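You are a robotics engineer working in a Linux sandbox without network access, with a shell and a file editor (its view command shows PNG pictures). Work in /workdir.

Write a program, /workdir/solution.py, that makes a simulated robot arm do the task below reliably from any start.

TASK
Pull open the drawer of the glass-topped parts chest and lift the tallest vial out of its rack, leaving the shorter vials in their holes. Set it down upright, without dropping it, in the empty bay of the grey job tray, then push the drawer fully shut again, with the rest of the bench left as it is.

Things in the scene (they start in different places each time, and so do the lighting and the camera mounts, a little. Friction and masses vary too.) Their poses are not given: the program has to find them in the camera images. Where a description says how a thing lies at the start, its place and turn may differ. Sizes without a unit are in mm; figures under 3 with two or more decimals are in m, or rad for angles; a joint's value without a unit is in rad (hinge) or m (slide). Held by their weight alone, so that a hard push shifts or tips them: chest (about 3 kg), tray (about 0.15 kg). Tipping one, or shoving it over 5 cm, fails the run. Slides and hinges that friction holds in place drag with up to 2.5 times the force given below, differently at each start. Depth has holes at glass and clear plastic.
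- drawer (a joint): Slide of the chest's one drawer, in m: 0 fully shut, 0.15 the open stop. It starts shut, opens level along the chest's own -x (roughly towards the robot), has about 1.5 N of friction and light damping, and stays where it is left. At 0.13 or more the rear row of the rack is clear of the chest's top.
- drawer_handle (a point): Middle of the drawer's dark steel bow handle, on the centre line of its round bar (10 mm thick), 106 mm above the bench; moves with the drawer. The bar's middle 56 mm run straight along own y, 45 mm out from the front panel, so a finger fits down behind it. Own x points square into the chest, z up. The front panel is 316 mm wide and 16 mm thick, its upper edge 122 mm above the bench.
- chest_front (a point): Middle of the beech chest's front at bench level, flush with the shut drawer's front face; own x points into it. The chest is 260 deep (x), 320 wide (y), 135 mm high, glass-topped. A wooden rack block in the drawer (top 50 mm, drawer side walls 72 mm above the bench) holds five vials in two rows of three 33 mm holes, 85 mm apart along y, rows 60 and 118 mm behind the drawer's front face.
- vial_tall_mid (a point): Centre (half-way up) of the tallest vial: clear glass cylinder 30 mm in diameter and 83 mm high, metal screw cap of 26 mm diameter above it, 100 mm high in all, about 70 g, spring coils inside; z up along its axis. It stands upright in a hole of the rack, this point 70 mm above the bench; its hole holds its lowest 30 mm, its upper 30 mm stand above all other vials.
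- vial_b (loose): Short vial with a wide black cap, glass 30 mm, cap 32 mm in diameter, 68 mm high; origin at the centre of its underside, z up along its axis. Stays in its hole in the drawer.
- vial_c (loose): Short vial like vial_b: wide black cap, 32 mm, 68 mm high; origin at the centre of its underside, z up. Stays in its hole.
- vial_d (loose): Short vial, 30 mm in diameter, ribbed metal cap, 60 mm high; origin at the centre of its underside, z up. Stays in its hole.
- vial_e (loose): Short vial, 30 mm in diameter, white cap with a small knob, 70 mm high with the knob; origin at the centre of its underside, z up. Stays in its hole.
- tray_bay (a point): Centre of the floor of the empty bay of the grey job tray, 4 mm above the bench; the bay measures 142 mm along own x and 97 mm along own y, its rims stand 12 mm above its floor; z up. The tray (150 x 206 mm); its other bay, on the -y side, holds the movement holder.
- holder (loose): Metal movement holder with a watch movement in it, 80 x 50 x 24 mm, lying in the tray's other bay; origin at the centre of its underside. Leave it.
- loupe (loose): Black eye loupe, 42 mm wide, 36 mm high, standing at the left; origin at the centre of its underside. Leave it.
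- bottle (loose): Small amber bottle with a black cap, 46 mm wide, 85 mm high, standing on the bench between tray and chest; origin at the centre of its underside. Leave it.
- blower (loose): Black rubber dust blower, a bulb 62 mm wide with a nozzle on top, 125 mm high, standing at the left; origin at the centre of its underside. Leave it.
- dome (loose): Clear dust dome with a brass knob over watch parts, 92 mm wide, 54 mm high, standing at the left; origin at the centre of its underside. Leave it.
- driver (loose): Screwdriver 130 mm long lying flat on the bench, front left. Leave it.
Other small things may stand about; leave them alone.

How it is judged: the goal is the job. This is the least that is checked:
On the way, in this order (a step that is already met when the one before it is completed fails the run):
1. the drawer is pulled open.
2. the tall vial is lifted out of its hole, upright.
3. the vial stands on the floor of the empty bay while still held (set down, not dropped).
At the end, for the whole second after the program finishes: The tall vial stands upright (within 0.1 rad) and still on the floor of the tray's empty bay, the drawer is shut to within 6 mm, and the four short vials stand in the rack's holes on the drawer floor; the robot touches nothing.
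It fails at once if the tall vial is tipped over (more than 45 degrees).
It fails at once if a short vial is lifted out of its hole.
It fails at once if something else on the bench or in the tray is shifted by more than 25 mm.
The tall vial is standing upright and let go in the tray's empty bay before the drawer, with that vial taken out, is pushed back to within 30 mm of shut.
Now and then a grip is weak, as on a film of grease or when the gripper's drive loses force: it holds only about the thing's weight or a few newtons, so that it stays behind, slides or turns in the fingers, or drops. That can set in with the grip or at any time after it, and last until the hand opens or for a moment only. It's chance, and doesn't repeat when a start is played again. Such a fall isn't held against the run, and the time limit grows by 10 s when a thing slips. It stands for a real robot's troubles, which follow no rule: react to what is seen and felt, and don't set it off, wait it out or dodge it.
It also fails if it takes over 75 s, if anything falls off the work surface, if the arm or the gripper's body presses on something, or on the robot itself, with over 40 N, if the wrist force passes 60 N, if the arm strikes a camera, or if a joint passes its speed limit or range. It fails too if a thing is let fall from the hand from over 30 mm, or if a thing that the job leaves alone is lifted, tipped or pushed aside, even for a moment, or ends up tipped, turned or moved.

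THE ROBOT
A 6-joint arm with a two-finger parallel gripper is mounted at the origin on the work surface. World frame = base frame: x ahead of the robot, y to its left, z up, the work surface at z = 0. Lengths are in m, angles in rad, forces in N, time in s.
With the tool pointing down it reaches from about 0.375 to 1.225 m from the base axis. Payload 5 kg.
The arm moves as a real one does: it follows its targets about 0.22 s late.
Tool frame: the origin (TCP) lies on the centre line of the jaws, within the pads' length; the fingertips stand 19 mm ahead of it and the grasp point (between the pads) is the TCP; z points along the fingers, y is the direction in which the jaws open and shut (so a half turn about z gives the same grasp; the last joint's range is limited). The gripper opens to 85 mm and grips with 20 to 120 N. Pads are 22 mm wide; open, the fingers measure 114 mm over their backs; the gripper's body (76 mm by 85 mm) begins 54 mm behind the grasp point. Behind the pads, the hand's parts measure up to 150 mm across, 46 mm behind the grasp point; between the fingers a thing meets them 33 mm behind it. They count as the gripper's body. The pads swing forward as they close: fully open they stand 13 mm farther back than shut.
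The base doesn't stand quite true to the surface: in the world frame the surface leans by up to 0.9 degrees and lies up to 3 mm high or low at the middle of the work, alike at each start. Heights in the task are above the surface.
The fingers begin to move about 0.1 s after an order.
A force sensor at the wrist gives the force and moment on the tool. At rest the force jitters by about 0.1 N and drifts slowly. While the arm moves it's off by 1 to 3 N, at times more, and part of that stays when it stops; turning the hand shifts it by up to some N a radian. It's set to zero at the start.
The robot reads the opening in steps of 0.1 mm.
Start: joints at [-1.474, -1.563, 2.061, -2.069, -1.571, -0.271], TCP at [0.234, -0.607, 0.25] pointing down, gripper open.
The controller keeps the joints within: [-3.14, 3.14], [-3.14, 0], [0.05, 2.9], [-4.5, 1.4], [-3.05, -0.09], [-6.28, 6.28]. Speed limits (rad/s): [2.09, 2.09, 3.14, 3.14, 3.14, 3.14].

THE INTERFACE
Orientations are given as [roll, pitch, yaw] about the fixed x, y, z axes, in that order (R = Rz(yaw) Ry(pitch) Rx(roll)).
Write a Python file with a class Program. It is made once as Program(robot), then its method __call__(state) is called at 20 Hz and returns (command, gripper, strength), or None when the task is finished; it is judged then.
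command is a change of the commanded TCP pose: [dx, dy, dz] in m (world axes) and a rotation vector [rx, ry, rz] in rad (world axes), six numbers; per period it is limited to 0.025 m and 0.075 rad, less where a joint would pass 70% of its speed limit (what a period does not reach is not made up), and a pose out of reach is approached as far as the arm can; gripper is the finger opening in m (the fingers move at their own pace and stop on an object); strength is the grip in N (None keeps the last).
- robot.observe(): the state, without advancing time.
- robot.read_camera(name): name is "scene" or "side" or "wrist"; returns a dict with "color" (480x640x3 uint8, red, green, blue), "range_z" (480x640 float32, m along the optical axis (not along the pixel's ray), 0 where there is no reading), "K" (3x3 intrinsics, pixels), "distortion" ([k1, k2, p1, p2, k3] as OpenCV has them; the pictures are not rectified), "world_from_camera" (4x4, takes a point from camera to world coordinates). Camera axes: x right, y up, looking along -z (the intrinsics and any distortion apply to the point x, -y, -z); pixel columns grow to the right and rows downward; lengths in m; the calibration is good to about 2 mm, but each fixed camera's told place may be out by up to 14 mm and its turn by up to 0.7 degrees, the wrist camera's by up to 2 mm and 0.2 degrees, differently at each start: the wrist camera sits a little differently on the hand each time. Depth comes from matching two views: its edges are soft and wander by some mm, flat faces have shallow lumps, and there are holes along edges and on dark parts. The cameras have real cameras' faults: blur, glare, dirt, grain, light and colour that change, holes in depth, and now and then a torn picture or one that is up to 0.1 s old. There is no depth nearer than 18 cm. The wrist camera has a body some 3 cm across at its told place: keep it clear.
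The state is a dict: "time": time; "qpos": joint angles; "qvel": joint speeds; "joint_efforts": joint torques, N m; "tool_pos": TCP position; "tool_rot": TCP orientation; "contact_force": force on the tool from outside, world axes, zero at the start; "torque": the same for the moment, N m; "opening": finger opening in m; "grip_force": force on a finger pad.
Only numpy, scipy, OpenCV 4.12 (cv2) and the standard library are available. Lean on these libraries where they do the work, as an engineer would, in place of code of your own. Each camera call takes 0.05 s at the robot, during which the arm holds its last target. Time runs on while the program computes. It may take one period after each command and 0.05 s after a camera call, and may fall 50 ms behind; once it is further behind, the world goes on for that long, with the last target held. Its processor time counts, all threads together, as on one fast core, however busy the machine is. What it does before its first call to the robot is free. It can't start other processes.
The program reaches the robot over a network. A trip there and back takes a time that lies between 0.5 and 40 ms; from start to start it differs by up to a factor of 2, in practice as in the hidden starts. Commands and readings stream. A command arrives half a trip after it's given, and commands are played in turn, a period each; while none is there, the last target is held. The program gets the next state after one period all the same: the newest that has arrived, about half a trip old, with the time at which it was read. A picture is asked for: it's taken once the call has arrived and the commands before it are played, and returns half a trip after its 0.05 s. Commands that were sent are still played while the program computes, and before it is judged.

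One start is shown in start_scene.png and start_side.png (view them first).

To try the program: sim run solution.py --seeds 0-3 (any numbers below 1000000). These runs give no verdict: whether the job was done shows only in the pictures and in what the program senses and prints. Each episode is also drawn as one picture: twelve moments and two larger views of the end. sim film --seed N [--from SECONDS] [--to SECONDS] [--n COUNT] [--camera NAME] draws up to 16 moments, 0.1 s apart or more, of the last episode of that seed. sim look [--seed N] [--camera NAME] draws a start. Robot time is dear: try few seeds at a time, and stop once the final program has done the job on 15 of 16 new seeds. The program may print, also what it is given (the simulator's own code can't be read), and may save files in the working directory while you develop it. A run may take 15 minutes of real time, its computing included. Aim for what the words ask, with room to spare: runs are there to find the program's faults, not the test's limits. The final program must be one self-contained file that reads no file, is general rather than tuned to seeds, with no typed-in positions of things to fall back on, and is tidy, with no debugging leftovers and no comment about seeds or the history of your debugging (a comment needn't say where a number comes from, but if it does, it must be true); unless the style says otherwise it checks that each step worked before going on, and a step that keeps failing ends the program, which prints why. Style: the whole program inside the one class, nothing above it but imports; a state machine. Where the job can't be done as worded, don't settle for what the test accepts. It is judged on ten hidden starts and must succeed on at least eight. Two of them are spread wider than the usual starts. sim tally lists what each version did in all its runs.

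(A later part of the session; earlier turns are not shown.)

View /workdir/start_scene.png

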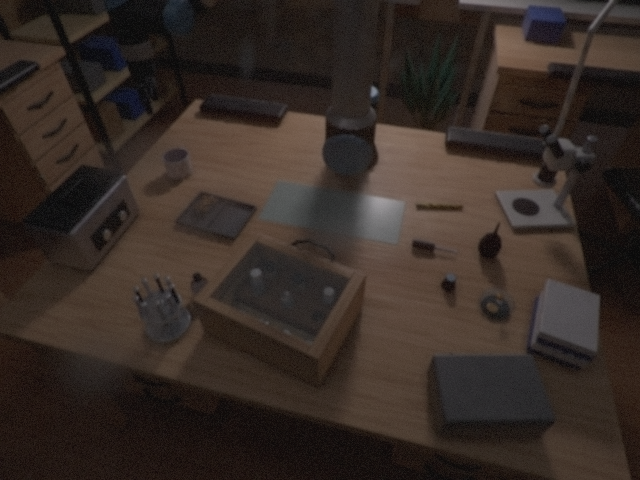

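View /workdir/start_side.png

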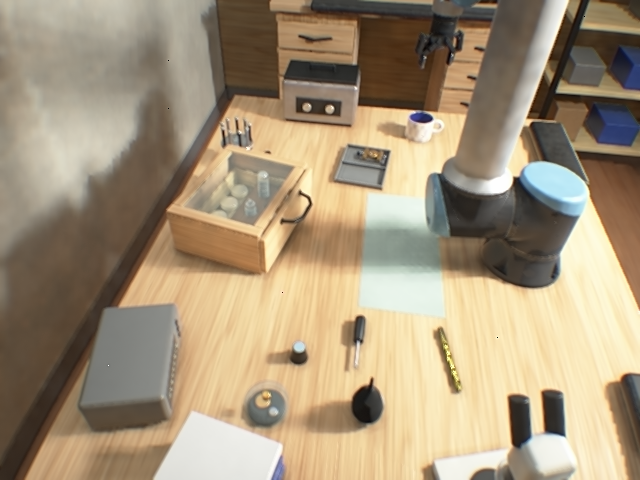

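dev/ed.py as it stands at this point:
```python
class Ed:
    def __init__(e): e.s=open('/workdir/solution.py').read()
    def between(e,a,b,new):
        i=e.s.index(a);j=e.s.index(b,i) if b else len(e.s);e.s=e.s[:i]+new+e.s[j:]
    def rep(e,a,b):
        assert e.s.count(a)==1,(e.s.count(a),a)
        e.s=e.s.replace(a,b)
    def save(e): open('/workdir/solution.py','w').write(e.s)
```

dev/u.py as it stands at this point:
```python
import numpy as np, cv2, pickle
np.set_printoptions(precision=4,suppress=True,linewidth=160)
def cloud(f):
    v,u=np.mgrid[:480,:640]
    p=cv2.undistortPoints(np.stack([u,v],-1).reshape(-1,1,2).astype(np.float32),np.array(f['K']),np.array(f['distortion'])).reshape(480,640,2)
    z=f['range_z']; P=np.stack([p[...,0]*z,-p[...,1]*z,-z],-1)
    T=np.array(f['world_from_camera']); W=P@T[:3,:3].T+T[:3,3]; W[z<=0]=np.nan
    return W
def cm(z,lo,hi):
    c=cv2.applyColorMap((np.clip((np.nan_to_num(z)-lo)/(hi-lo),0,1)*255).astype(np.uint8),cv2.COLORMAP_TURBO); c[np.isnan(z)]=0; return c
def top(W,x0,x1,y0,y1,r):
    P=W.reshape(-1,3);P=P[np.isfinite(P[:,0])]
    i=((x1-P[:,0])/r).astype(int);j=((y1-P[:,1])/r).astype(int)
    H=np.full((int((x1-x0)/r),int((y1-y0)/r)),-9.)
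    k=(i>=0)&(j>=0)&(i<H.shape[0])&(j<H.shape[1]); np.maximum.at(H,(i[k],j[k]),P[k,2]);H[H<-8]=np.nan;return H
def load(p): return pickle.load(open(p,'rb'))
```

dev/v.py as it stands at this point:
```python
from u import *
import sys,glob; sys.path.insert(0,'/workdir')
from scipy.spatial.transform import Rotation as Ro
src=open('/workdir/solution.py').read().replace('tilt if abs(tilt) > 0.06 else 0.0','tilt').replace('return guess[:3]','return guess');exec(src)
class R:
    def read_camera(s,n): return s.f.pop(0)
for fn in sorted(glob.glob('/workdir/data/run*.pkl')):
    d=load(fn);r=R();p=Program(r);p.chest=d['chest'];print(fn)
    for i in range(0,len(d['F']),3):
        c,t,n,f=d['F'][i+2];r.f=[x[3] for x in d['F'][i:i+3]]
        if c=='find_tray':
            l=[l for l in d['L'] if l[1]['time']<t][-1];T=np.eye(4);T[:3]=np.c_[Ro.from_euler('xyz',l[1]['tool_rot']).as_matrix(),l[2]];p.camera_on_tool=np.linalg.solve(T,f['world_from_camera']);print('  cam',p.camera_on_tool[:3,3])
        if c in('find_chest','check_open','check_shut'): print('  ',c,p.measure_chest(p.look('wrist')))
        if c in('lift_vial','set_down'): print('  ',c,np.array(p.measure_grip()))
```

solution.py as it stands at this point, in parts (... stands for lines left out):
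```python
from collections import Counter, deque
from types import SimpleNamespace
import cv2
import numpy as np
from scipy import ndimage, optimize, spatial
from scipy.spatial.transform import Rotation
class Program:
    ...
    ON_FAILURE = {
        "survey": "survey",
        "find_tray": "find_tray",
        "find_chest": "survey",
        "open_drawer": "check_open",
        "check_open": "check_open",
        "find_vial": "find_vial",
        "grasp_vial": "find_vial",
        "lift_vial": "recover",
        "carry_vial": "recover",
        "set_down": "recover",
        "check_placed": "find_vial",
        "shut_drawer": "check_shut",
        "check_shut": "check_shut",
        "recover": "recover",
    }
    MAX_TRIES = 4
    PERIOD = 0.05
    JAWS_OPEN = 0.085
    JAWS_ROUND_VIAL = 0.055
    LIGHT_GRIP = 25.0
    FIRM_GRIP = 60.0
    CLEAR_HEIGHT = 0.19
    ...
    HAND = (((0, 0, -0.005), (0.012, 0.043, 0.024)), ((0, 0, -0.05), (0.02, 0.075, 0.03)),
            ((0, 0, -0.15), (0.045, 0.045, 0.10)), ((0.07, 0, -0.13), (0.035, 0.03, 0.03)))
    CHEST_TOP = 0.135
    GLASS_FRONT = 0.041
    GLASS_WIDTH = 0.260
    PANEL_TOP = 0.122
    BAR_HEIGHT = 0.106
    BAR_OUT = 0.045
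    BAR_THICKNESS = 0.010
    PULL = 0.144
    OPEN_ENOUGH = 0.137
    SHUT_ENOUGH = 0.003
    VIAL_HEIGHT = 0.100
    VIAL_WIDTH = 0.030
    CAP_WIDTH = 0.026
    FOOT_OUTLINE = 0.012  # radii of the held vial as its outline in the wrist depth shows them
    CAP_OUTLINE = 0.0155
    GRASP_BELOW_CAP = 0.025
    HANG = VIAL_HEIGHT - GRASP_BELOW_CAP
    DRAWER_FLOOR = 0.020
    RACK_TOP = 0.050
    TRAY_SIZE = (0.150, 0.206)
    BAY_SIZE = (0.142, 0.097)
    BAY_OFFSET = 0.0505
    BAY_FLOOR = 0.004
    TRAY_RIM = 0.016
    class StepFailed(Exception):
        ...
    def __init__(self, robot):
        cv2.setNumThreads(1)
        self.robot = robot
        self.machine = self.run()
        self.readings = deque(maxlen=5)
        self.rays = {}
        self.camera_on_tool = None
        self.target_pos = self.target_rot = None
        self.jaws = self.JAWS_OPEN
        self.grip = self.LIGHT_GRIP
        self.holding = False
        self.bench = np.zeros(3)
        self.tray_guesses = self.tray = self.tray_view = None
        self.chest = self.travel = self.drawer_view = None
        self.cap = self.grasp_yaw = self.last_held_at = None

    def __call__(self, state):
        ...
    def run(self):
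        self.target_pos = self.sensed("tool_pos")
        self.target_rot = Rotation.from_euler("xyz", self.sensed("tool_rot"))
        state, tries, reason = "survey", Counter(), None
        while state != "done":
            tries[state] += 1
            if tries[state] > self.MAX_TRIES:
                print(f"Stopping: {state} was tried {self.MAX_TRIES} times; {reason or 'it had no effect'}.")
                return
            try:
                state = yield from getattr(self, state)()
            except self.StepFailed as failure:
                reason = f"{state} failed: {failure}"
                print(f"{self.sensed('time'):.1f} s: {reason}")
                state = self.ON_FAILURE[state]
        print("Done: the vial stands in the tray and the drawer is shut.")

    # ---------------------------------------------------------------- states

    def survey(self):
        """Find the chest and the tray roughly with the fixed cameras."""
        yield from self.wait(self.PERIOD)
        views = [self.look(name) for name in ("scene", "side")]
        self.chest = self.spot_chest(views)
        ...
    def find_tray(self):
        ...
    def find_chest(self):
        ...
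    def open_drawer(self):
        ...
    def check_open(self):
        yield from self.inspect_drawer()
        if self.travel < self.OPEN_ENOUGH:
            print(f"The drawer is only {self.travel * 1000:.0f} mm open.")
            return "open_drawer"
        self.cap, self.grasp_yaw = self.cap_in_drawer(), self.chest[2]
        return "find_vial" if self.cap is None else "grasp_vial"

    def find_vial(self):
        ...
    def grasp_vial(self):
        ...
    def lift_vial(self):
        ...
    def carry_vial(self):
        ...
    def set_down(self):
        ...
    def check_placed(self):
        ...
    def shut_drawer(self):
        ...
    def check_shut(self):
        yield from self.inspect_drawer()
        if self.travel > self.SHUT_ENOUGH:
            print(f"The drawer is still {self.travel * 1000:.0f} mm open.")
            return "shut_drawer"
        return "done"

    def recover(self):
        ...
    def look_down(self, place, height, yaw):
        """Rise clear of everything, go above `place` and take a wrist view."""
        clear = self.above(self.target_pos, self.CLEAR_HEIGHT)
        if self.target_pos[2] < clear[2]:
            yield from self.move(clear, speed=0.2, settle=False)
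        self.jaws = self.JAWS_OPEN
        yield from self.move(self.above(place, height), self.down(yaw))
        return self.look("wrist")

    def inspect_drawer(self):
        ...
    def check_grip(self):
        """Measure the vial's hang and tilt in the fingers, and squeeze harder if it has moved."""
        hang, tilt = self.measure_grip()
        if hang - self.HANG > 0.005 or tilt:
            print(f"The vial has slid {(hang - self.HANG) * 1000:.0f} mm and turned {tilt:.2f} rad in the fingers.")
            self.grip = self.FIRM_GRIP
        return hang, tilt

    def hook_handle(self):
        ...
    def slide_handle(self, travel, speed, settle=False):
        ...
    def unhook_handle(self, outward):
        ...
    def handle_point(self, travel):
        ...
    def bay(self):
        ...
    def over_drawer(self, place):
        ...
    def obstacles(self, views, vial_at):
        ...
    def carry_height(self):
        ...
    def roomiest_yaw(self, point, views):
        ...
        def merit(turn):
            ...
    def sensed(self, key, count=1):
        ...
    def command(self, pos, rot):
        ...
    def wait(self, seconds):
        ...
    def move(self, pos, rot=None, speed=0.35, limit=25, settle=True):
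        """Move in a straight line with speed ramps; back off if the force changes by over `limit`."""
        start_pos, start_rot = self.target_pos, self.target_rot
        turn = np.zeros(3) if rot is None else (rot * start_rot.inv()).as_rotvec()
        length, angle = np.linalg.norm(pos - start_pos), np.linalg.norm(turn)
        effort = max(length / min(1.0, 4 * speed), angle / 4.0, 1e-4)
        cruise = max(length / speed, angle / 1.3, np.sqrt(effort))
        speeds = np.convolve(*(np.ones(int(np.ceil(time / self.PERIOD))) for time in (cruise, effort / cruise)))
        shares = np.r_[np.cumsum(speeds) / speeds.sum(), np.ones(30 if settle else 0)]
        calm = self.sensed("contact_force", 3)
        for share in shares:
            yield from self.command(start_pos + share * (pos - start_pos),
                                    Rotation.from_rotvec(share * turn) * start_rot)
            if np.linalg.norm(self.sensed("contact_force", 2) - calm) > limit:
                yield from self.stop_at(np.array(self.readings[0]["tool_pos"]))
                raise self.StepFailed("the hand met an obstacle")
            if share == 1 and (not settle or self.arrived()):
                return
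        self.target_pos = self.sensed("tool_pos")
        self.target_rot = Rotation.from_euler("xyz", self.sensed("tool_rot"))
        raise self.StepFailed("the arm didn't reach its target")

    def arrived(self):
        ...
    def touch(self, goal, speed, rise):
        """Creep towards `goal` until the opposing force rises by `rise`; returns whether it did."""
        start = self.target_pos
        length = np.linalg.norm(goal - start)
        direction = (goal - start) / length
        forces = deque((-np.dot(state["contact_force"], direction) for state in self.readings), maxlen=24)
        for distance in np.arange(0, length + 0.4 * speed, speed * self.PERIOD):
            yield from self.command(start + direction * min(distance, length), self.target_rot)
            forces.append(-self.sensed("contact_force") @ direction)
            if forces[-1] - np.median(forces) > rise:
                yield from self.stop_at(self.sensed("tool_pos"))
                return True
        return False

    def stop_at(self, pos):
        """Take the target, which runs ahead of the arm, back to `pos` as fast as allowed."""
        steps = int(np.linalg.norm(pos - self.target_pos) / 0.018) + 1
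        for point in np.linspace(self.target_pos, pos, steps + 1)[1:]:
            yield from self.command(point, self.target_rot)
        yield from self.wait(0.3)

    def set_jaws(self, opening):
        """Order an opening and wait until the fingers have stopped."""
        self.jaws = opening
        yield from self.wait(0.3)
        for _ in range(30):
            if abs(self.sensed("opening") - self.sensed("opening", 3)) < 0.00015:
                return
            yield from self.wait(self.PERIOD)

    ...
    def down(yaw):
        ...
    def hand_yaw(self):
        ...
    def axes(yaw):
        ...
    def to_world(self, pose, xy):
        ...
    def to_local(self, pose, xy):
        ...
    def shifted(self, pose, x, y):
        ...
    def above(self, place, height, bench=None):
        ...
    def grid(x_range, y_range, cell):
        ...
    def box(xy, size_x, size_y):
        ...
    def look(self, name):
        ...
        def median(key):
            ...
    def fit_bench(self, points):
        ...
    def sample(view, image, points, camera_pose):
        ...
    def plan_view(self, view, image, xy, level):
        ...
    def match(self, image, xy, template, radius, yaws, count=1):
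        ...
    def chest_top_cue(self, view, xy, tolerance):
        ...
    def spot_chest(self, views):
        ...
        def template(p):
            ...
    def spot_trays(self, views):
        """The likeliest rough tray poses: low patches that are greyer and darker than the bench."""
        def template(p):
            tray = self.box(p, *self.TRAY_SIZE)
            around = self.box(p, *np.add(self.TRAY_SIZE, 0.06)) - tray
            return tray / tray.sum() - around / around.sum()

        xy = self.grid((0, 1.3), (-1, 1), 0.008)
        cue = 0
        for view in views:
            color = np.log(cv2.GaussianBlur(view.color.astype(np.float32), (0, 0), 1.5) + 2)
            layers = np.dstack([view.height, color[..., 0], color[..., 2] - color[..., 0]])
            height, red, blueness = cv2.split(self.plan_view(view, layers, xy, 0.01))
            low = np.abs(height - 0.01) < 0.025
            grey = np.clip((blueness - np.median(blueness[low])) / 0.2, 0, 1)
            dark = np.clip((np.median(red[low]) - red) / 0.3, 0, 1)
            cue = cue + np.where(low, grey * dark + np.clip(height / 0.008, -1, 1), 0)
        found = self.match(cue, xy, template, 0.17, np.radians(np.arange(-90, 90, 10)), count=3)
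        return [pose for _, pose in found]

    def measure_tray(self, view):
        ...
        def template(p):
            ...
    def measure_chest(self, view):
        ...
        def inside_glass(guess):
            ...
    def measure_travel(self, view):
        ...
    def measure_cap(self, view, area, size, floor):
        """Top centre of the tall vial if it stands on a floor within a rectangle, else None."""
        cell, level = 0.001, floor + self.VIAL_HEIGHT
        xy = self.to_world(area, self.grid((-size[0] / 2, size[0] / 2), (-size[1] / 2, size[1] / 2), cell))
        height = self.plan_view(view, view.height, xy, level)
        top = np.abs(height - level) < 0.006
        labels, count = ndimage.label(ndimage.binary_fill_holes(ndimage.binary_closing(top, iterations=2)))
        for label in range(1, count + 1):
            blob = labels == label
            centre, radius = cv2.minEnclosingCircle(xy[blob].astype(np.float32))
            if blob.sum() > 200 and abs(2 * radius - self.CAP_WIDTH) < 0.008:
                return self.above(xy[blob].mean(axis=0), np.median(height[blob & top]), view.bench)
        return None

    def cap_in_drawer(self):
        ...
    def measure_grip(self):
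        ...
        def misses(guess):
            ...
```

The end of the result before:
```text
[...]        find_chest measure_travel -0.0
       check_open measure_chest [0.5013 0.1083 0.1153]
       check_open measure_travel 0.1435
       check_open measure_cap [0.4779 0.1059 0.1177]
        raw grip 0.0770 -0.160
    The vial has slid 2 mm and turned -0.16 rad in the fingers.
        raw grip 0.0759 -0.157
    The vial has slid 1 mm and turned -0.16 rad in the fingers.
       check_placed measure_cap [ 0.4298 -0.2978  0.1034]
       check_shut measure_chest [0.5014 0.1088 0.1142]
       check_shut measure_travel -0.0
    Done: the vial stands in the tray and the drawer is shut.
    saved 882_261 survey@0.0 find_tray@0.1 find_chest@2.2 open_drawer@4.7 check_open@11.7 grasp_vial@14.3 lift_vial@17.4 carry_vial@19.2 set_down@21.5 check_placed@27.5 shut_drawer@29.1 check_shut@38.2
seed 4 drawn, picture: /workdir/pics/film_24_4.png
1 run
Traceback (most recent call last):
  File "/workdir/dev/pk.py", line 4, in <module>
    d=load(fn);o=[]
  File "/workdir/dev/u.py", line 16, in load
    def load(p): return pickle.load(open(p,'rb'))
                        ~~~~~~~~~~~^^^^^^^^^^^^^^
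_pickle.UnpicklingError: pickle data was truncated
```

```bash
cd /workdir; rm data/run*; cat > dev/p5.py <<'E'
from ed import Ed
e=Ed()
e.between('        state, tries, reason','    # ---------------------------------------------------------------- states','''        state, tries = "survey", Counter()
        while state != "done":
            tries[state] += 1
            if tries[state] > self.MAX_TRIES:
                print(f"Stopping after {self.MAX_TRIES} tries of {state}: {self.troubles[-1]}.")
                return
            try:
                state = yield from getattr(self, state)()
            except self.StepFailed as failure:
                self.report(str(failure))
                state = self.ON_FAILURE[state]
        print("Done: the vial stands in the tray and the drawer is shut.")

    def report(self, trouble):
        self.troubles.append(trouble)
        print(f"{self.sensed('time'):.1f} s: {trouble}")

''')
e.rep('        self.rays = {}\n','        self.troubles = []\n        self.rays = {}\n')
e.rep('print(f"The drawer is only {self.travel * 1000:.0f} mm open.")','self.report(f"the drawer is only {self.travel * 1000:.0f} mm open")')
e.rep('print(f"The drawer is still {self.travel * 1000:.0f} mm open.")','self.report(f"the drawer is still {self.travel * 1000:.0f} mm open")')
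e.rep('print(f"The vial has slid {(hang - self.HANG) * 1000:.0f} mm and turned {tilt:.2f} rad in the fingers.")','self.report(f"the vial has slid {(hang - self.HANG) * 1000:.0f} mm and turned {tilt:.2f} rad")')
e.rep('''        """Rise clear of everything, go above `place` and take a wrist view."""
''','''        """Rise clear, go above `place` and take a wrist view; each trouble shifts the viewpoint."""
        aside = self.down(yaw).apply([0, (0, 0.025, -0.025)[len(self.troubles) % 3], 0])
''')
e.rep('self.move(self.above(place, height), self.down(yaw))','self.move(self.above(place, height) + aside, self.down(yaw))')
e.between('            if forces[-1] - np.median(forces) > rise:','    def set_jaws','''            threshold = np.median(forces) + rise
            if forces[-1] > threshold:
                yield from self.stop_at(self.sensed("tool_pos") + 0.0001 * direction)
                if -self.sensed("contact_force") @ direction > threshold:
                    yield from self.wait(0.5)
                    return True
        return False

    def stop_at(self, pos):
        """Take the target, which runs ahead of the arm, back to `pos` as fast as allowed."""
        steps = int(np.linalg.norm(pos - self.target_pos) / 0.018) + 1
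        for point in np.linspace(self.target_pos, pos, steps + 1)[1:]:
            yield from self.command(point, self.target_rot)

''')
e.rep('until the opposing force rises by `rise`; returns whether it did."""','until two readings of the opposing force are up by `rise`; True if so."""')
e.rep('''                raise self.StepFailed("the hand met''','''                yield from self.wait(0.4)
                raise self.StepFailed("the hand met''')
e.rep('return [pose for _, pose in found]','return [pose for score, pose in found if score >= 0.75 * found[0][0]]')
e.rep('''                return self.above(xy[blob].mean(axis=0), np.median(height[blob & top]), view.bench)
''','''                whole = blob.sum() * cell ** 2 > 0.7 * np.pi * radius ** 2
                centre = xy[blob].mean(axis=0) if whole else np.array(centre)
                return self.above(centre, np.median(height[blob & top]), view.bench)
''')
e.rep('''            centre, radius = cv2.minEnclosingCircle(xy[blob].astype(np.float32))
''','''            centre, radius = cv2.minEnclosingCircle((xy[blob] / cell).astype(np.float32))
''')
e.rep('abs(2 * radius - self.CAP_WIDTH)','abs(2 * radius * cell - self.CAP_WIDTH)')
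e.rep('blob.sum() * cell ** 2 > 0.7','blob.sum() > 0.7')
e.rep('else np.array(centre)','else np.array(centre) * cell')
e.save()
E
python3 dev/p5.py; cat solution.py; cat > dev/v.py <<'E'
from u import *
d=load('/workdir/data/start5.pkl');W=cloud(d['scene']);k=(W[...,0]>.4)&(W[...,0]<1)&(W[...,1]<-.2)&(W[...,1]>-.85)&(W[...,2]>.14)&(W[...,2]<.4);print(np.percentile(W[k],[1,50,99],axis=0))
E
python3 dev/v.py
```

```bash
cd /workdir; sim run solution.py --seeds 100-103
```

```text
from collections import Counter, deque
from types import SimpleNamespace

import cv2
import numpy as np
from scipy import ndimage, optimize, spatial
from scipy.spatial.transform import Rotation


class Program:
    """Moves the tall vial from the chest's drawer to the job tray and shuts the drawer.

    A state machine: each state is a generator method that yields one arm command per period
    and returns the next state's name, or raises StepFailed if its check fails. The fixed
    cameras find things roughly and the wrist camera measures them. Units are m, rad, N and s.
    A planar pose is [x, y, yaw]; heights count from the bench plane fitted to the pictures.
    """

    # The states in their usual order, each with the state that follows if it fails.
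    ON_FAILURE = {
        "survey": "survey",
        "find_tray": "find_tray",
        "find_chest": "survey",
        "open_drawer": "check_open",
        "check_open": "check_open",
        "find_vial": "find_vial",
        "grasp_vial": "find_vial",
        "lift_vial": "recover",
        "carry_vial": "recover",
        "set_down": "recover",
        "check_placed": "find_vial",
        "shut_drawer": "check_shut",
        "check_shut": "check_shut",
        "recover": "recover",
    }
    MAX_TRIES = 4

    PERIOD = 0.05
    JAWS_OPEN = 0.085
    JAWS_ROUND_VIAL = 0.055
    LIGHT_GRIP = 25.0
    FIRM_GRIP = 60.0
    CLEAR_HEIGHT = 0.19
    # Boxes round the fingers, linkage, body and camera, in the tool frame: (centre, half size).
    HAND = (((0, 0, -0.005), (0.012, 0.043, 0.024)), ((0, 0, -0.05), (0.02, 0.075, 0.03)),
            ((0, 0, -0.15), (0.045, 0.045, 0.10)), ((0.07, 0, -0.13), (0.035, 0.03, 0.03)))

    CHEST_TOP = 0.135
    GLASS_FRONT = 0.041
    GLASS_WIDTH = 0.260
    PANEL_TOP = 0.122
    BAR_HEIGHT = 0.106
    BAR_OUT = 0.045
    BAR_THICKNESS = 0.010
    PULL = 0.144
    OPEN_ENOUGH = 0.137
    SHUT_ENOUGH = 0.003

    VIAL_HEIGHT = 0.100
    VIAL_WIDTH = 0.030
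    CAP_WIDTH = 0.026
    FOOT_OUTLINE = 0.012  # radii of the held vial as its outline in the wrist depth shows them
    CAP_OUTLINE = 0.0155
    GRASP_BELOW_CAP = 0.025
    HANG = VIAL_HEIGHT - GRASP_BELOW_CAP
    DRAWER_FLOOR = 0.020
    RACK_TOP = 0.050

    TRAY_SIZE = (0.150, 0.206)
    BAY_SIZE = (0.142, 0.097)
    BAY_OFFSET = 0.0505
    BAY_FLOOR = 0.004
    TRAY_RIM = 0.016

    class StepFailed(Exception):
        """A state's check failed; the message says why."""

    def __init__(self, robot):
        cv2.setNumThreads(1)
        self.robot = robot
        self.machine = self.run()
        self.readings = deque(maxlen=5)
        self.troubles = []
        self.rays = {}
        self.camera_on_tool = None
        self.target_pos = self.target_rot = None
        self.jaws = self.JAWS_OPEN
        self.grip = self.LIGHT_GRIP
        self.holding = False
        self.bench = np.zeros(3)
        self.tray_guesses = self.tray = self.tray_view = None
        self.chest = self.travel = self.drawer_view = None
        self.cap = self.grasp_yaw = self.last_held_at = None

    def __call__(self, state):
        self.readings.append(state)
        command = next(self.machine, None)
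        return None if command is None else (command, self.jaws, self.grip)

    def run(self):
        self.target_pos = self.sensed("tool_pos")
        self.target_rot = Rotation.from_euler("xyz", self.sensed("tool_rot"))
        state, tries = "survey", Counter()
        while state != "done":
            tries[state] += 1
            if tries[state] > self.MAX_TRIES:
                print(f"Stopping after {self.MAX_TRIES} tries of {state}: {self.troubles[-1]}.")
                return
            try:
                state = yield from getattr(self, state)()
            except self.StepFailed as failure:
                self.report(str(failure))
                state = self.ON_FAILURE[state]
        print("Done: the vial stands in the tray and the drawer is shut.")

    def report(self, trouble):
        self.troubles.append(trouble)
        print(f"{self.sensed('time'):.1f} s: {trouble}")

    # ---------------------------------------------------------------- states

    def survey(self):
        """Find the chest and the tray roughly with the fixed cameras."""
        yield from self.wait(self.PERIOD)
        views = [self.look(name) for name in ("scene", "side")]
        self.chest = self.spot_chest(views)
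        if self.tray_view is not None:
            return "find_chest"
        self.tray_guesses = deque(self.spot_trays(views))
        return "find_tray"

    def find_tray(self):
        """Measure the tray from above; each try takes the next of the survey's guesses."""
        self.tray = self.tray_guesses[0]
        self.tray_guesses.rotate(-1)
        view = yield from self.look_down(self.tray, 0.25, self.hand_yaw())
        self.tray = self.measure_tray(view)
        self.tray_view, self.bench = view, view.bench
        world_from_tool = np.eye(4)
        world_from_tool[:3] = np.c_[self.target_rot.as_matrix(), self.target_pos]
        self.camera_on_tool = np.linalg.solve(world_from_tool, view.pose)
        return "find_chest"

    def find_chest(self):
        yield from self.inspect_drawer()
        return "open_drawer"

    def open_drawer(self):
        """Pull the drawer to just short of its stop."""
        play = yield from self.hook_handle()
        yield from self.slide_handle(self.travel + play + 0.004, 0.02)
        yield from self.slide_handle(self.PULL + play, 0.08, settle=True)
        yield from self.unhook_handle(-play)
        return "check_open"

    def check_open(self):
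        yield from self.inspect_drawer()
        if self.travel < self.OPEN_ENOUGH:
            self.report(f"the drawer is only {self.travel * 1000:.0f} mm open")
            return "open_drawer"
        self.cap, self.grasp_yaw = self.cap_in_drawer(), self.chest[2]
        return "find_vial" if self.cap is None else "grasp_vial"

    def find_vial(self):
        """Look for the standing vial in the drawer and where it was last held."""
        place = self.last_held_at
        if place is not None and not self.over_drawer(place):
            view = yield from self.look_down(place, 0.28, self.hand_yaw())
            self.cap = self.measure_cap(view, np.r_[place[:2], 0], (0.3, 0.3), self.BAY_FLOOR / 2)
            if self.cap is not None:
                self.grasp_yaw = self.roomiest_yaw(self.cap - [0, 0, self.GRASP_BELOW_CAP], [view])
                return "grasp_vial"
        yield from self.inspect_drawer()
        self.cap, self.grasp_yaw = self.cap_in_drawer(), self.chest[2]
        if self.cap is None:
            raise self.StepFailed("no standing tall vial in sight")
        return "grasp_vial"

    def grasp_vial(self):
        """Grip the glass just below the cap."""
        self.jaws, self.grip = self.JAWS_ROUND_VIAL, self.LIGHT_GRIP
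        yield from self.move(self.above(self.cap, self.CLEAR_HEIGHT), self.down(self.grasp_yaw), settle=False)
        yield from self.move(self.cap - [0, 0, self.GRASP_BELOW_CAP], speed=0.08, limit=10)
        yield from self.set_jaws(0.0)
        opening, force = self.sensed("opening"), self.sensed("grip_force")
        if abs(opening - self.VIAL_WIDTH) > 0.007 or force < self.grip / 2:
            yield from self.set_jaws(self.JAWS_ROUND_VIAL)
            raise self.StepFailed(f"the jaws closed to {opening * 1000:.1f} mm with {force:.0f} N")
        self.holding = True
        return "lift_vial"

    def lift_vial(self):
        """Draw the vial straight up until it clears everything on the way to the bay."""
        top = self.above(self.target_pos, self.carry_height())
        yield from self.move(self.target_pos + [0, 0, 0.03], speed=0.06, limit=15, settle=False)
        yield from self.move(top, speed=0.2, settle=False)
        hang, _ = self.check_grip()
        if self.grip == self.FIRM_GRIP:
            yield from self.move(top + [0, 0, hang - self.HANG], speed=0.06, settle=False)
        return "carry_vial"

    def carry_vial(self):
        standing = self.above(self.bay(), self.BAY_FLOOR + self.HANG)
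        yaw = self.roomiest_yaw(standing, [self.tray_view, self.drawer_view])
        yield from self.move(np.r_[standing[:2], self.target_pos[2]], self.down(yaw), settle=False)
        yield from self.move(standing + [0, 0, 0.05], speed=0.2, settle=False)
        return "set_down"

    def set_down(self):
        """Allow for how the vial now sits in the fingers, feel for the floor, and let go."""
        hang, tilt = self.check_grip()
        rot = self.target_rot * Rotation.from_euler("y", -tilt)
        standing = self.above(self.bay(), self.BAY_FLOOR + max(hang, self.HANG))
        margin = 0.014 if self.grip == self.FIRM_GRIP else 0.006
        yield from self.move(standing + [0, 0, margin], rot, speed=0.07, limit=10)
        felt = yield from self.touch(standing - [0, 0, 0.006], 0.004, 2.0)
        # A weak grip passes on no force from the floor: the vial is seen to slide up instead.
        if not felt and self.measure_grip()[0] > hang - 0.003:
            if not (yield from self.touch(standing - [0, 0, 0.02], 0.004, 2.0)):
                raise self.StepFailed("the bay's floor wasn't felt")
        self.holding = False
        yield from self.set_jaws(self.JAWS_ROUND_VIAL)
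        return "check_placed"

    def check_placed(self):
        view = yield from self.look_down(self.bay(), 0.24, self.hand_yaw())
        if self.measure_cap(view, self.bay(), self.BAY_SIZE, self.BAY_FLOOR) is None:
            raise self.StepFailed("the vial isn't standing in the bay")
        return "shut_drawer"

    def shut_drawer(self):
        """Push the drawer in until its stop is felt."""
        play = yield from self.hook_handle()
        rise = 6.0  # more than the slide's friction
        if self.travel > 0.01:
            yield from self.slide_handle(self.travel - play - 0.004, 0.02)
            yield from self.slide_handle(0.005 - play, 0.08, settle=True)
            rise = 3.0  # the hand already bears the friction
        yield from self.touch(self.handle_point(-0.005 - play), 0.003, rise)
        yield from self.unhook_handle(play)
        return "check_shut"

    def check_shut(self):
        yield from self.inspect_drawer()
        if self.travel > self.SHUT_ENOUGH:
            self.report(f"the drawer is still {self.travel * 1000:.0f} mm open")
            return "shut_drawer"
        return "done"

    def recover(self):
        """After trouble with the vial in hand: lift it again, or look for it if it's gone."""
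        yield from self.wait(0.2)
        if self.holding:
            return "lift_vial"
        yield from self.set_jaws(self.JAWS_ROUND_VIAL)
        return "find_vial"

    # ---------------------------------------------------------------- shared steps

    def look_down(self, place, height, yaw):
        """Rise clear, go above `place` and take a wrist view; each trouble shifts the viewpoint."""
        aside = self.down(yaw).apply([0, (0, 0.025, -0.025)[len(self.troubles) % 3], 0])
        clear = self.above(self.target_pos, self.CLEAR_HEIGHT)
        if self.target_pos[2] < clear[2]:
            yield from self.move(clear, speed=0.2, settle=False)
        self.jaws = self.JAWS_OPEN
        yield from self.move(self.above(place, height) + aside, self.down(yaw))
        return self.look("wrist")

    def inspect_drawer(self):
        view = yield from self.look_down(self.shifted(self.chest, -0.035, 0), 0.29, self.chest[2])
        self.chest = self.measure_chest(view)
        self.travel = self.measure_travel(view)
        self.drawer_view = view

    def check_grip(self):
        """Measure the vial's hang and tilt in the fingers, and squeeze harder if it has moved."""
        hang, tilt = self.measure_grip()
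        if hang - self.HANG > 0.005 or tilt:
            self.report(f"the vial has slid {(hang - self.HANG) * 1000:.0f} mm and turned {tilt:.2f} rad")
            self.grip = self.FIRM_GRIP
        return hang, tilt

    def hook_handle(self):
        """Cage the bar loosely, so that the hand can't drag the chest sideways; returns the play."""
        self.jaws = 0.032
        point = self.handle_point(self.travel)
        yield from self.move(self.above(point, self.CLEAR_HEIGHT), self.down(self.chest[2] - np.pi / 2), settle=False)
        yield from self.move(point, speed=0.08, limit=10)
        yield from self.set_jaws(0.018)
        return (self.sensed("opening") - self.BAR_THICKNESS) / 2

    def slide_handle(self, travel, speed, settle=False):
        yield from self.move(self.handle_point(travel), speed=speed, limit=12, settle=settle)

    def unhook_handle(self, outward):
        """Take the load off the bar and open the jaws."""
        yield from self.move(self.target_pos - np.r_[self.axes(self.chest[2])[:, 0] * outward, 0], settle=False)
        yield from self.set_jaws(0.028)

    # ---------------------------------------------------------------- planning

    def handle_point(self, travel):
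        bar = self.to_world(self.chest, [-self.BAR_OUT - travel, 0])
        return self.above(bar, self.BAR_HEIGHT + 0.004, self.drawer_view.bench)

    def bay(self):
        return self.shifted(self.tray, 0, self.BAY_OFFSET)

    def over_drawer(self, place):
        x, y = self.to_local(self.chest, place[:2])
        return -self.travel < x < 0.02 and abs(y) < 0.15

    def obstacles(self, views, vial_at):
        """Points of the things that stand on the bench, except for the vial at `vial_at`."""
        top = self.to_world(self.chest, self.grid((0.02, 0.261), (-0.16, 0.161), 0.01)).reshape(-1, 2)
        seen = [view.points[ndimage.binary_erosion(view.height > 0.03)][::5] for view in views]
        points = np.vstack(seen + [np.c_[top, np.full(len(top), self.CHEST_TOP)]])
        return points[np.linalg.norm(points[:, :2] - vial_at[:2], axis=1) > 0.022]

    def carry_height(self):
        """Height of the hand at which the vial passes well above everything on its way."""
        points = self.obstacles([self.tray_view, self.drawer_view], self.cap)
        way = spatial.KDTree(np.linspace(self.target_pos[:2], self.bay()[:2], 50))
        below = points[way.query(points[:, :2], distance_upper_bound=0.045)[0] < np.inf]
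        highest = min(below[:, 2].max(initial=self.RACK_TOP), self.CLEAR_HEIGHT)
        return highest + 0.035 + self.HANG

    def roomiest_yaw(self, point, views):
        """The hand's yaw that leaves room round it when it holds the vial at `point`."""
        points = self.obstacles(views, point) - point
        points = points[np.linalg.norm(points[:, :2], axis=1) < 0.16]

        def merit(turn):
            local = self.down(self.chest[2] + turn).apply(points, inverse=True)
            gap = min(np.linalg.norm(np.maximum(np.abs(local - centre) - half, 0), axis=1).min(initial=0.04)
                      for centre, half in self.HAND)
            return gap - 0.003 * abs(turn + np.pi / 3)

        return self.chest[2] + max(np.radians(np.arange(-150, 31, 10)), key=merit)
< truncated lines 341-388 >
...elf.target_pos - self.sensed("tool_pos")) < 0.001 and lag.magnitude() < 0.003

    def touch(self, goal, speed, rise):
        """Creep towards `goal` until two readings of the opposing force are up by `rise`; True if so."""
        start = self.target_pos
        length = np.linalg.norm(goal - start)
        direction = (goal - start) / length
        forces = deque((-np.dot(state["contact_force"], direction) for state in self.readings), maxlen=24)
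        for distance in np.arange(0, length + 0.4 * speed, speed * self.PERIOD):
            yield from self.command(start + direction * min(distance, length), self.target_rot)
            forces.append(-self.sensed("contact_force") @ direction)
            threshold = np.median(forces) + rise
            if forces[-1] > threshold:
                yield from self.stop_at(self.sensed("tool_pos") + 0.0001 * direction)
                if -self.sensed("contact_force") @ direction > threshold:
                    yield from self.wait(0.5)
                    return True
        return False

    def stop_at(self, pos):
        """Take the target, which runs ahead of the arm, back to `pos` as fast as allowed."""
        steps = int(np.linalg.norm(pos - self.target_pos) / 0.018) + 1
        for point in np.linspace(self.target_pos, pos, steps + 1)[1:]:
            yield from self.command(point, self.target_rot)

    def set_jaws(self, opening):
        """Order an opening and wait until the fingers have stopped."""
        self.jaws = opening
        yield from self.wait(0.3)
        for _ in range(30):
            if abs(self.sensed("opening") - self.sensed("opening", 3)) < 0.00015:
                return
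            yield from self.wait(self.PERIOD)

    # ---------------------------------------------------------------- geometry

    @staticmethod
    def down(yaw):
        return Rotation.from_euler("xyz", [np.pi, 0, yaw])

    def hand_yaw(self):
        return self.target_rot.as_euler("xyz")[2]

    @staticmethod
    def axes(yaw):
        return np.array([[np.cos(yaw), -np.sin(yaw)], [np.sin(yaw), np.cos(yaw)]])

    def to_world(self, pose, xy):
        return np.asarray(xy) @ self.axes(pose[2]).T + pose[:2]

    def to_local(self, pose, xy):
        return (np.asarray(xy) - pose[:2]) @ self.axes(pose[2])

    def shifted(self, pose, x, y):
        return np.r_[self.to_world(pose, [x, y]), pose[2]]

    def above(self, place, height, bench=None):
        """The point `height` above the bench at the x and y of `place`."""
        bench = self.bench if bench is None else bench
        return np.r_[place[:2], place[:2] @ bench[:2] + bench[2] + height]

    @staticmethod
    def grid(x_range, y_range, cell):
        return np.dstack(np.meshgrid(np.arange(*x_range, cell), np.arange(*y_range, cell), indexing="ij"))

    @staticmethod
    def box(xy, size_x, size_y):
        """1 inside a centred rectangle and 0 outside, with a soft edge."""
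        outside = np.maximum(np.abs(xy[..., 0]) - size_x / 2, np.abs(xy[..., 1]) - size_y / 2)
        return np.clip(0.5 - outside / 0.004, 0, 1)

    # ---------------------------------------------------------------- pictures

    def look(self, name):
        """World points, heights and colours from the median of three pictures."""
        frames = [self.robot.read_camera(name) for _ in range(3)]
        last = frames[-1]
        K, lens, pose = (np.array(last[key], float) for key in ("K", "distortion", "world_from_camera"))
        if name not in self.rays:
            rows, cols = np.indices(last["range_z"].shape, np.float32)
            flat = cv2.undistortPoints(np.dstack([cols, rows]).reshape(-1, 1, 2), K, lens)
            self.rays[name] = np.dstack([flat.reshape(*rows.shape, 2), np.ones_like(rows)]) * [1, -1, -1]

        def median(key):
            a, b, c = (frame[key] for frame in frames)
            return np.clip(a, np.minimum(b, c), np.maximum(b, c))

        depth = median("range_z")
        depth[depth <= 0] = np.nan
        points = (self.rays[name] * depth[..., None]) @ pose[:3, :3].T + pose[:3, 3]
        bench = self.fit_bench(points)
        height = (points[..., 2] - points[..., :2] @ bench[:2] - bench[2]).astype(np.float32)
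        return SimpleNamespace(K=K, lens=lens, pose=pose, points=points, bench=bench, height=height,
                               color=median("color"))

    def fit_bench(self, points):
        """The bench plane as [a, b, c] with z = a x + b y + c."""
        low = points[::4, ::4].reshape(-1, 3)
        low = low[np.abs(low[:, 2]) < 0.05]
        if len(low) < 300:
            raise self.StepFailed("the camera doesn't show the bench")
        design = np.c_[low[:, :2], np.ones(len(low))]
        plane = np.array([0, 0, np.percentile(low[:, 2], 30)])
        for band in (0.010, 0.007, 0.005, 0.003, 0.002):
            near = np.abs(low[:, 2] - design @ plane) < band
            plane = np.linalg.lstsq(design[near], low[near, 2], rcond=None)[0]
        return plane

    @staticmethod
    def sample(view, image, points, camera_pose):
        """One of a view's images at the pixels that show a grid of 3D points (inf if out of sight)."""
        cam = (points - camera_pose[:3, 3]) @ camera_pose[:3, :3] * [1, -1, -1]
        pixels = cv2.projectPoints(cam.reshape(-1, 3), np.zeros(3), np.zeros(3), view.K, view.lens)[0]
        pixels = pixels.reshape(*points.shape[:2], 2).astype(np.float32)
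        pixels[np.linalg.norm(cam[..., :2], axis=2) > cam[..., 2]] = -10
        return cv2.remap(image.astype(np.float32), pixels, None, cv2.INTER_NEAREST, borderValue=np.inf)

    def plan_view(self, view, image, xy, level):
        """One of a view's images on the world grid `xy`, true to scale `level` above the bench."""
        return self.sample(view, image, np.dstack([xy, xy @ view.bench[:2] + view.bench[2] + level]), view.pose)

    def match(self, image, xy, template, radius, yaws, count=1):
        """The best (score, planar pose) matches of a template in a plan view on the world grid `xy`."""
        cell = xy[1, 0, 0] - xy[0, 0, 0]
        half = round(radius / cell)
        patch = self.grid((-half, half + 1), (-half, half + 1), 1) * cell
        scores = np.array([cv2.filter2D(image.astype(np.float32), -1, template(patch @ self.axes(yaw)),
                                        borderType=cv2.BORDER_CONSTANT) for yaw in yaws])
        best, found = scores.max(axis=0), []
        for _ in range(count):
            i, j = np.unravel_index(best.argmax(), best.shape)
            found.append((best[i, j], np.r_[xy[i, j], yaws[scores[:, i, j].argmax()]]))
            best[np.linalg.norm(xy - xy[i, j], axis=2) < radius] = -np.inf
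        return found

    # ---------------------------------------------------------------- finding things

    def chest_top_cue(self, view, xy, tolerance):
        """+1 where something is as high as the chest's top, -1 where depth has a hole."""
        height = self.plan_view(view, view.height, xy, self.CHEST_TOP)
        return (np.abs(height - self.CHEST_TOP) < tolerance) * 1.0 - np.isnan(height)

    def spot_chest(self, views):
        """Rough pose of the chest's front: its top is a frame around a hole in the depth."""
        def template(p):
            frame = self.box(p, 0.25, 0.32) - self.box(p, 0.20, 0.27)
            glass = self.box(p, 0.18, 0.25)
            return (frame / frame.sum() - glass / glass.sum()) / 2

        xy = self.grid((0, 1.3), (-1, 1), 0.008)
        cue = np.mean([self.chest_top_cue(view, xy, 0.015) for view in views], axis=0)
        [(score, top)] = self.match(cue, xy, template, 0.21, np.radians(np.arange(-88, 90, 4)))
        if score < 0.35:
            raise self.StepFailed("no chest in sight")
        return self.shifted(top, -0.138, 0)

    def spot_trays(self, views):
        """The likeliest rough tray poses: low patches that are greyer and darker than the bench."""
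        def template(p):
            tray = self.box(p, *self.TRAY_SIZE)
            around = self.box(p, *np.add(self.TRAY_SIZE, 0.06)) - tray
            return tray / tray.sum() - around / around.sum()

        xy = self.grid((0, 1.3), (-1, 1), 0.008)
        cue = 0
        for view in views:
            color = np.log(cv2.GaussianBlur(view.color.astype(np.float32), (0, 0), 1.5) + 2)
            layers = np.dstack([view.height, color[..., 0], color[..., 2] - color[..., 0]])
            height, red, blueness = cv2.split(self.plan_view(view, layers, xy, 0.01))
            low = np.abs(height - 0.01) < 0.025
            grey = np.clip((blueness - np.median(blueness[low])) / 0.2, 0, 1)
            dark = np.clip((np.median(red[low]) - red) / 0.3, 0, 1)
            cue = cue + np.where(low, grey * dark + np.clip(height / 0.008, -1, 1), 0)
        found = self.match(cue, xy, template, 0.17, np.radians(np.arange(-90, 90, 10)), count=3)
        return [pose for score, pose in found if score >= 0.75 * found[0][0]]

    def measure_tray(self, view):
        """Pose of the tray's centre from its rims, with the empty bay on its +y side."""
        def template(p):
            folded = np.abs(p) - [0, self.BAY_OFFSET]
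            rims = self.box(p, *self.TRAY_SIZE) - self.box(folded, *self.BAY_SIZE)
            beside = (self.box(p, *np.add(self.TRAY_SIZE, 0.024)) - rims
                      - self.box(folded, *np.subtract(self.BAY_SIZE, 0.024)))
            return rims / rims.sum() - beside / beside.sum()

        xy = self.grid((-0.2, 0.2), (-0.2, 0.2), 0.002) + self.tray[:2]
        height = self.plan_view(view, view.height, xy, self.TRAY_RIM)
        rims = np.abs(height - self.TRAY_RIM) < 0.007
        [(score, tray)] = self.match(rims, xy, template, 0.15, np.radians(np.arange(-90, 90, 2)))
        if score < 0.3:
            raise self.StepFailed("no tray under the wrist camera")
        filled = self.to_local(tray, xy[np.abs(height - 0.022) < 0.010])
        left, right = (self.box(filled - [0, side * self.BAY_OFFSET], 0.12, 0.075).sum() for side in (1, -1))
        return tray if right >= left else tray + [0, 0, np.pi]

    def measure_chest(self, view):
        """Pose of the chest's front from the front and side edges of its glass."""
        def inside_glass(guess):
            x, y = self.to_local(guess, edge).T
            return np.minimum(x - self.GLASS_FRONT, guess[3] / 2 - np.abs(y))

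        xy = self.to_world(self.chest, self.grid((-0.04, 0.14), (-0.2, 0.2), 0.001))
        cue = self.chest_top_cue(view, xy, 0.005)
        glass = cv2.morphologyEx((cue < 0).astype(np.uint8), cv2.MORPH_OPEN, np.ones((13, 13)))
        edge = xy[ndimage.binary_dilation(glass) & ndimage.binary_dilation(cue > 0)]
        if len(edge) < 300:
            raise self.StepFailed("no chest under the wrist camera")
        guess = np.r_[self.chest, self.GLASS_WIDTH]
        for scale in (0.01, 0.001):
            fit = optimize.least_squares(inside_glass, guess, loss="cauchy", f_scale=scale)
            guess = fit.x
        if np.mean(np.abs(fit.fun) < 0.002) < 0.6 or abs(guess[3] - self.GLASS_WIDTH) > 0.012:
            raise self.StepFailed("the outline under the wrist camera isn't the chest's")
        return guess[:3]

    def measure_travel(self, view):
        """How far the drawer is open, from the outer edge of its front panel's top."""
        local = self.grid((-0.175, 0.02), (-0.075, 0.075), 0.0005)
        height = self.plan_view(view, view.height, self.to_world(self.chest, local), self.PANEL_TOP)
        panel = np.mean(np.abs(height - self.PANEL_TOP) < 0.005, axis=1) > 0.5
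        if panel.sum() < 10:
            raise self.StepFailed("the drawer's front panel isn't in sight")
        solid = np.mean(height < 0.09, axis=1) < 0.5
        row = panel.argmax()
        while solid[row - 1] and panel.argmax() - row < 6:
            row -= 1
        return -local[row, 0, 0]

    def measure_cap(self, view, area, size, floor):
        """Top centre of the tall vial if it stands on a floor within a rectangle, else None."""
        cell, level = 0.001, floor + self.VIAL_HEIGHT
        xy = self.to_world(area, self.grid((-size[0] / 2, size[0] / 2), (-size[1] / 2, size[1] / 2), cell))
        height = self.plan_view(view, view.height, xy, level)
        top = np.abs(height - level) < 0.006
        labels, count = ndimage.label(ndimage.binary_fill_holes(ndimage.binary_closing(top, iterations=2)))
        for label in range(1, count + 1):
            blob = labels == label
            centre, radius = cv2.minEnclosingCircle((xy[blob] / cell).astype(np.float32))
            if blob.sum() > 200 and abs(2 * radius * cell - self.CAP_WIDTH) < 0.008:
                whole = blob.sum() > 0.7 * np.pi * radius ** 2
                centre = xy[blob].mean(axis=0) if whole else np.array(centre) * cell
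                return self.above(centre, np.median(height[blob & top]), view.bench)
        return None

    def cap_in_drawer(self):
        """The tall vial's cap if it stands in a hole or on top of the rack, else None."""
        rack = self.shifted(self.chest, 0.089 - self.travel, 0)
        caps = (self.measure_cap(self.drawer_view, rack, (0.12, 0.26), floor)
                for floor in (self.DRAWER_FLOOR, self.RACK_TOP))
        return next((cap for cap in caps if cap is not None), None)

    def measure_grip(self):
        """How far the held vial's foot hangs below the TCP, and the vial's tilt about the jaws' axis.

        The vial is a hole in the wrist depth. The hole's two ends give lines of sight, in the
        tool's x-z plane, to the near rim of the foot and the far rim of the cap.
        """
        view = self.look("wrist")
        eye = self.camera_on_tool[[0, 2], 3]
        foot = (self.FOOT_OUTLINE, 0, np.arange(0.025, 0.25, 0.0005))
        cap = (-self.CAP_OUTLINE, self.VIAL_HEIGHT, np.arange(0.03, -0.036, -0.0005))
        rims = []
        for x, above_foot, zs in (foot, cap):
            z, y = np.meshgrid(zs, np.linspace(-0.004, 0.004, 9), indexing="ij")
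            strip = self.sample(view, view.height, np.dstack([np.full_like(z, x), y, z]), self.camera_on_tool)
            beyond = ndimage.uniform_filter1d(np.isfinite(strip).mean(axis=1), 3) > 0.5
            if beyond.any():
                sight = [x, zs[beyond.argmax()]] - eye
                rims.append((x, above_foot, np.array([sight[1], -sight[0]]) / np.linalg.norm(sight)))

        def misses(guess):
            hang, tilt = guess
            seen = [(self.axes(-tilt) @ [x, hang - above_foot] - eye) @ normal for x, above_foot, normal in rims]
            unchanged = [0.005 * (hang - self.HANG), 0.003 * tilt]  # decides when a rim is hidden
            return seen + unchanged

        hang, tilt = optimize.least_squares(misses, [self.HANG, 0], bounds=([0.06, -0.6], [0.12, 0.6]), gtol=1e-14).x
        return hang, tilt if abs(tilt) > 0.06 else 0.0
[[ 0.4853 -0.7297  0.1413]
 [ 0.6386 -0.6342  0.1801]
 [ 0.7387 -0.5825  0.1979]]
```

```text
seed 100: ran (41.44 s, 0.61 s of it while the program computed)
  peaks (forces smoothed over 0.04 s; joint_speed as a share of its limit): {'wrist_N': 12.27, 'joint_speed': 0.45}
  printed:
    Done: the vial stands in the tray and the drawer is shut.
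seed 101: ran (41.23 s, 0.6 s of it while the program computed)
  peaks (forces smoothed over 0.04 s; joint_speed as a share of its limit): {'wrist_N': 13.41, 'joint_speed': 0.49}
  printed:
    Done: the vial stands in the tray and the drawer is shut.
seed 102: ran (40.57 s, 0.63 s of it while the program computed)
  peaks (forces smoothed over 0.04 s; joint_speed as a share of its limit): {'wrist_N': 15.34, 'joint_speed': 0.54}
  printed:
    Done: the vial stands in the tray and the drawer is shut.
seed 103: ran (41.12 s, 0.64 s of it while the program computed)
  peaks (forces smoothed over 0.04 s; joint_speed as a share of its limit): {'wrist_N': 14.0, 'joint_speed': 0.4}
  printed:
    Done: the vial stands in the tray and the drawer is shut.
seed 100 drawn, picture: /workdir/pics/film_28_100.png
seed 101 drawn, picture: /workdir/pics/film_28_101.png
seed 102 drawn, picture: /workdir/pics/film_28_102.png
seed 103 drawn, picture: /workdir/pics/film_28_103.png
4 run
```

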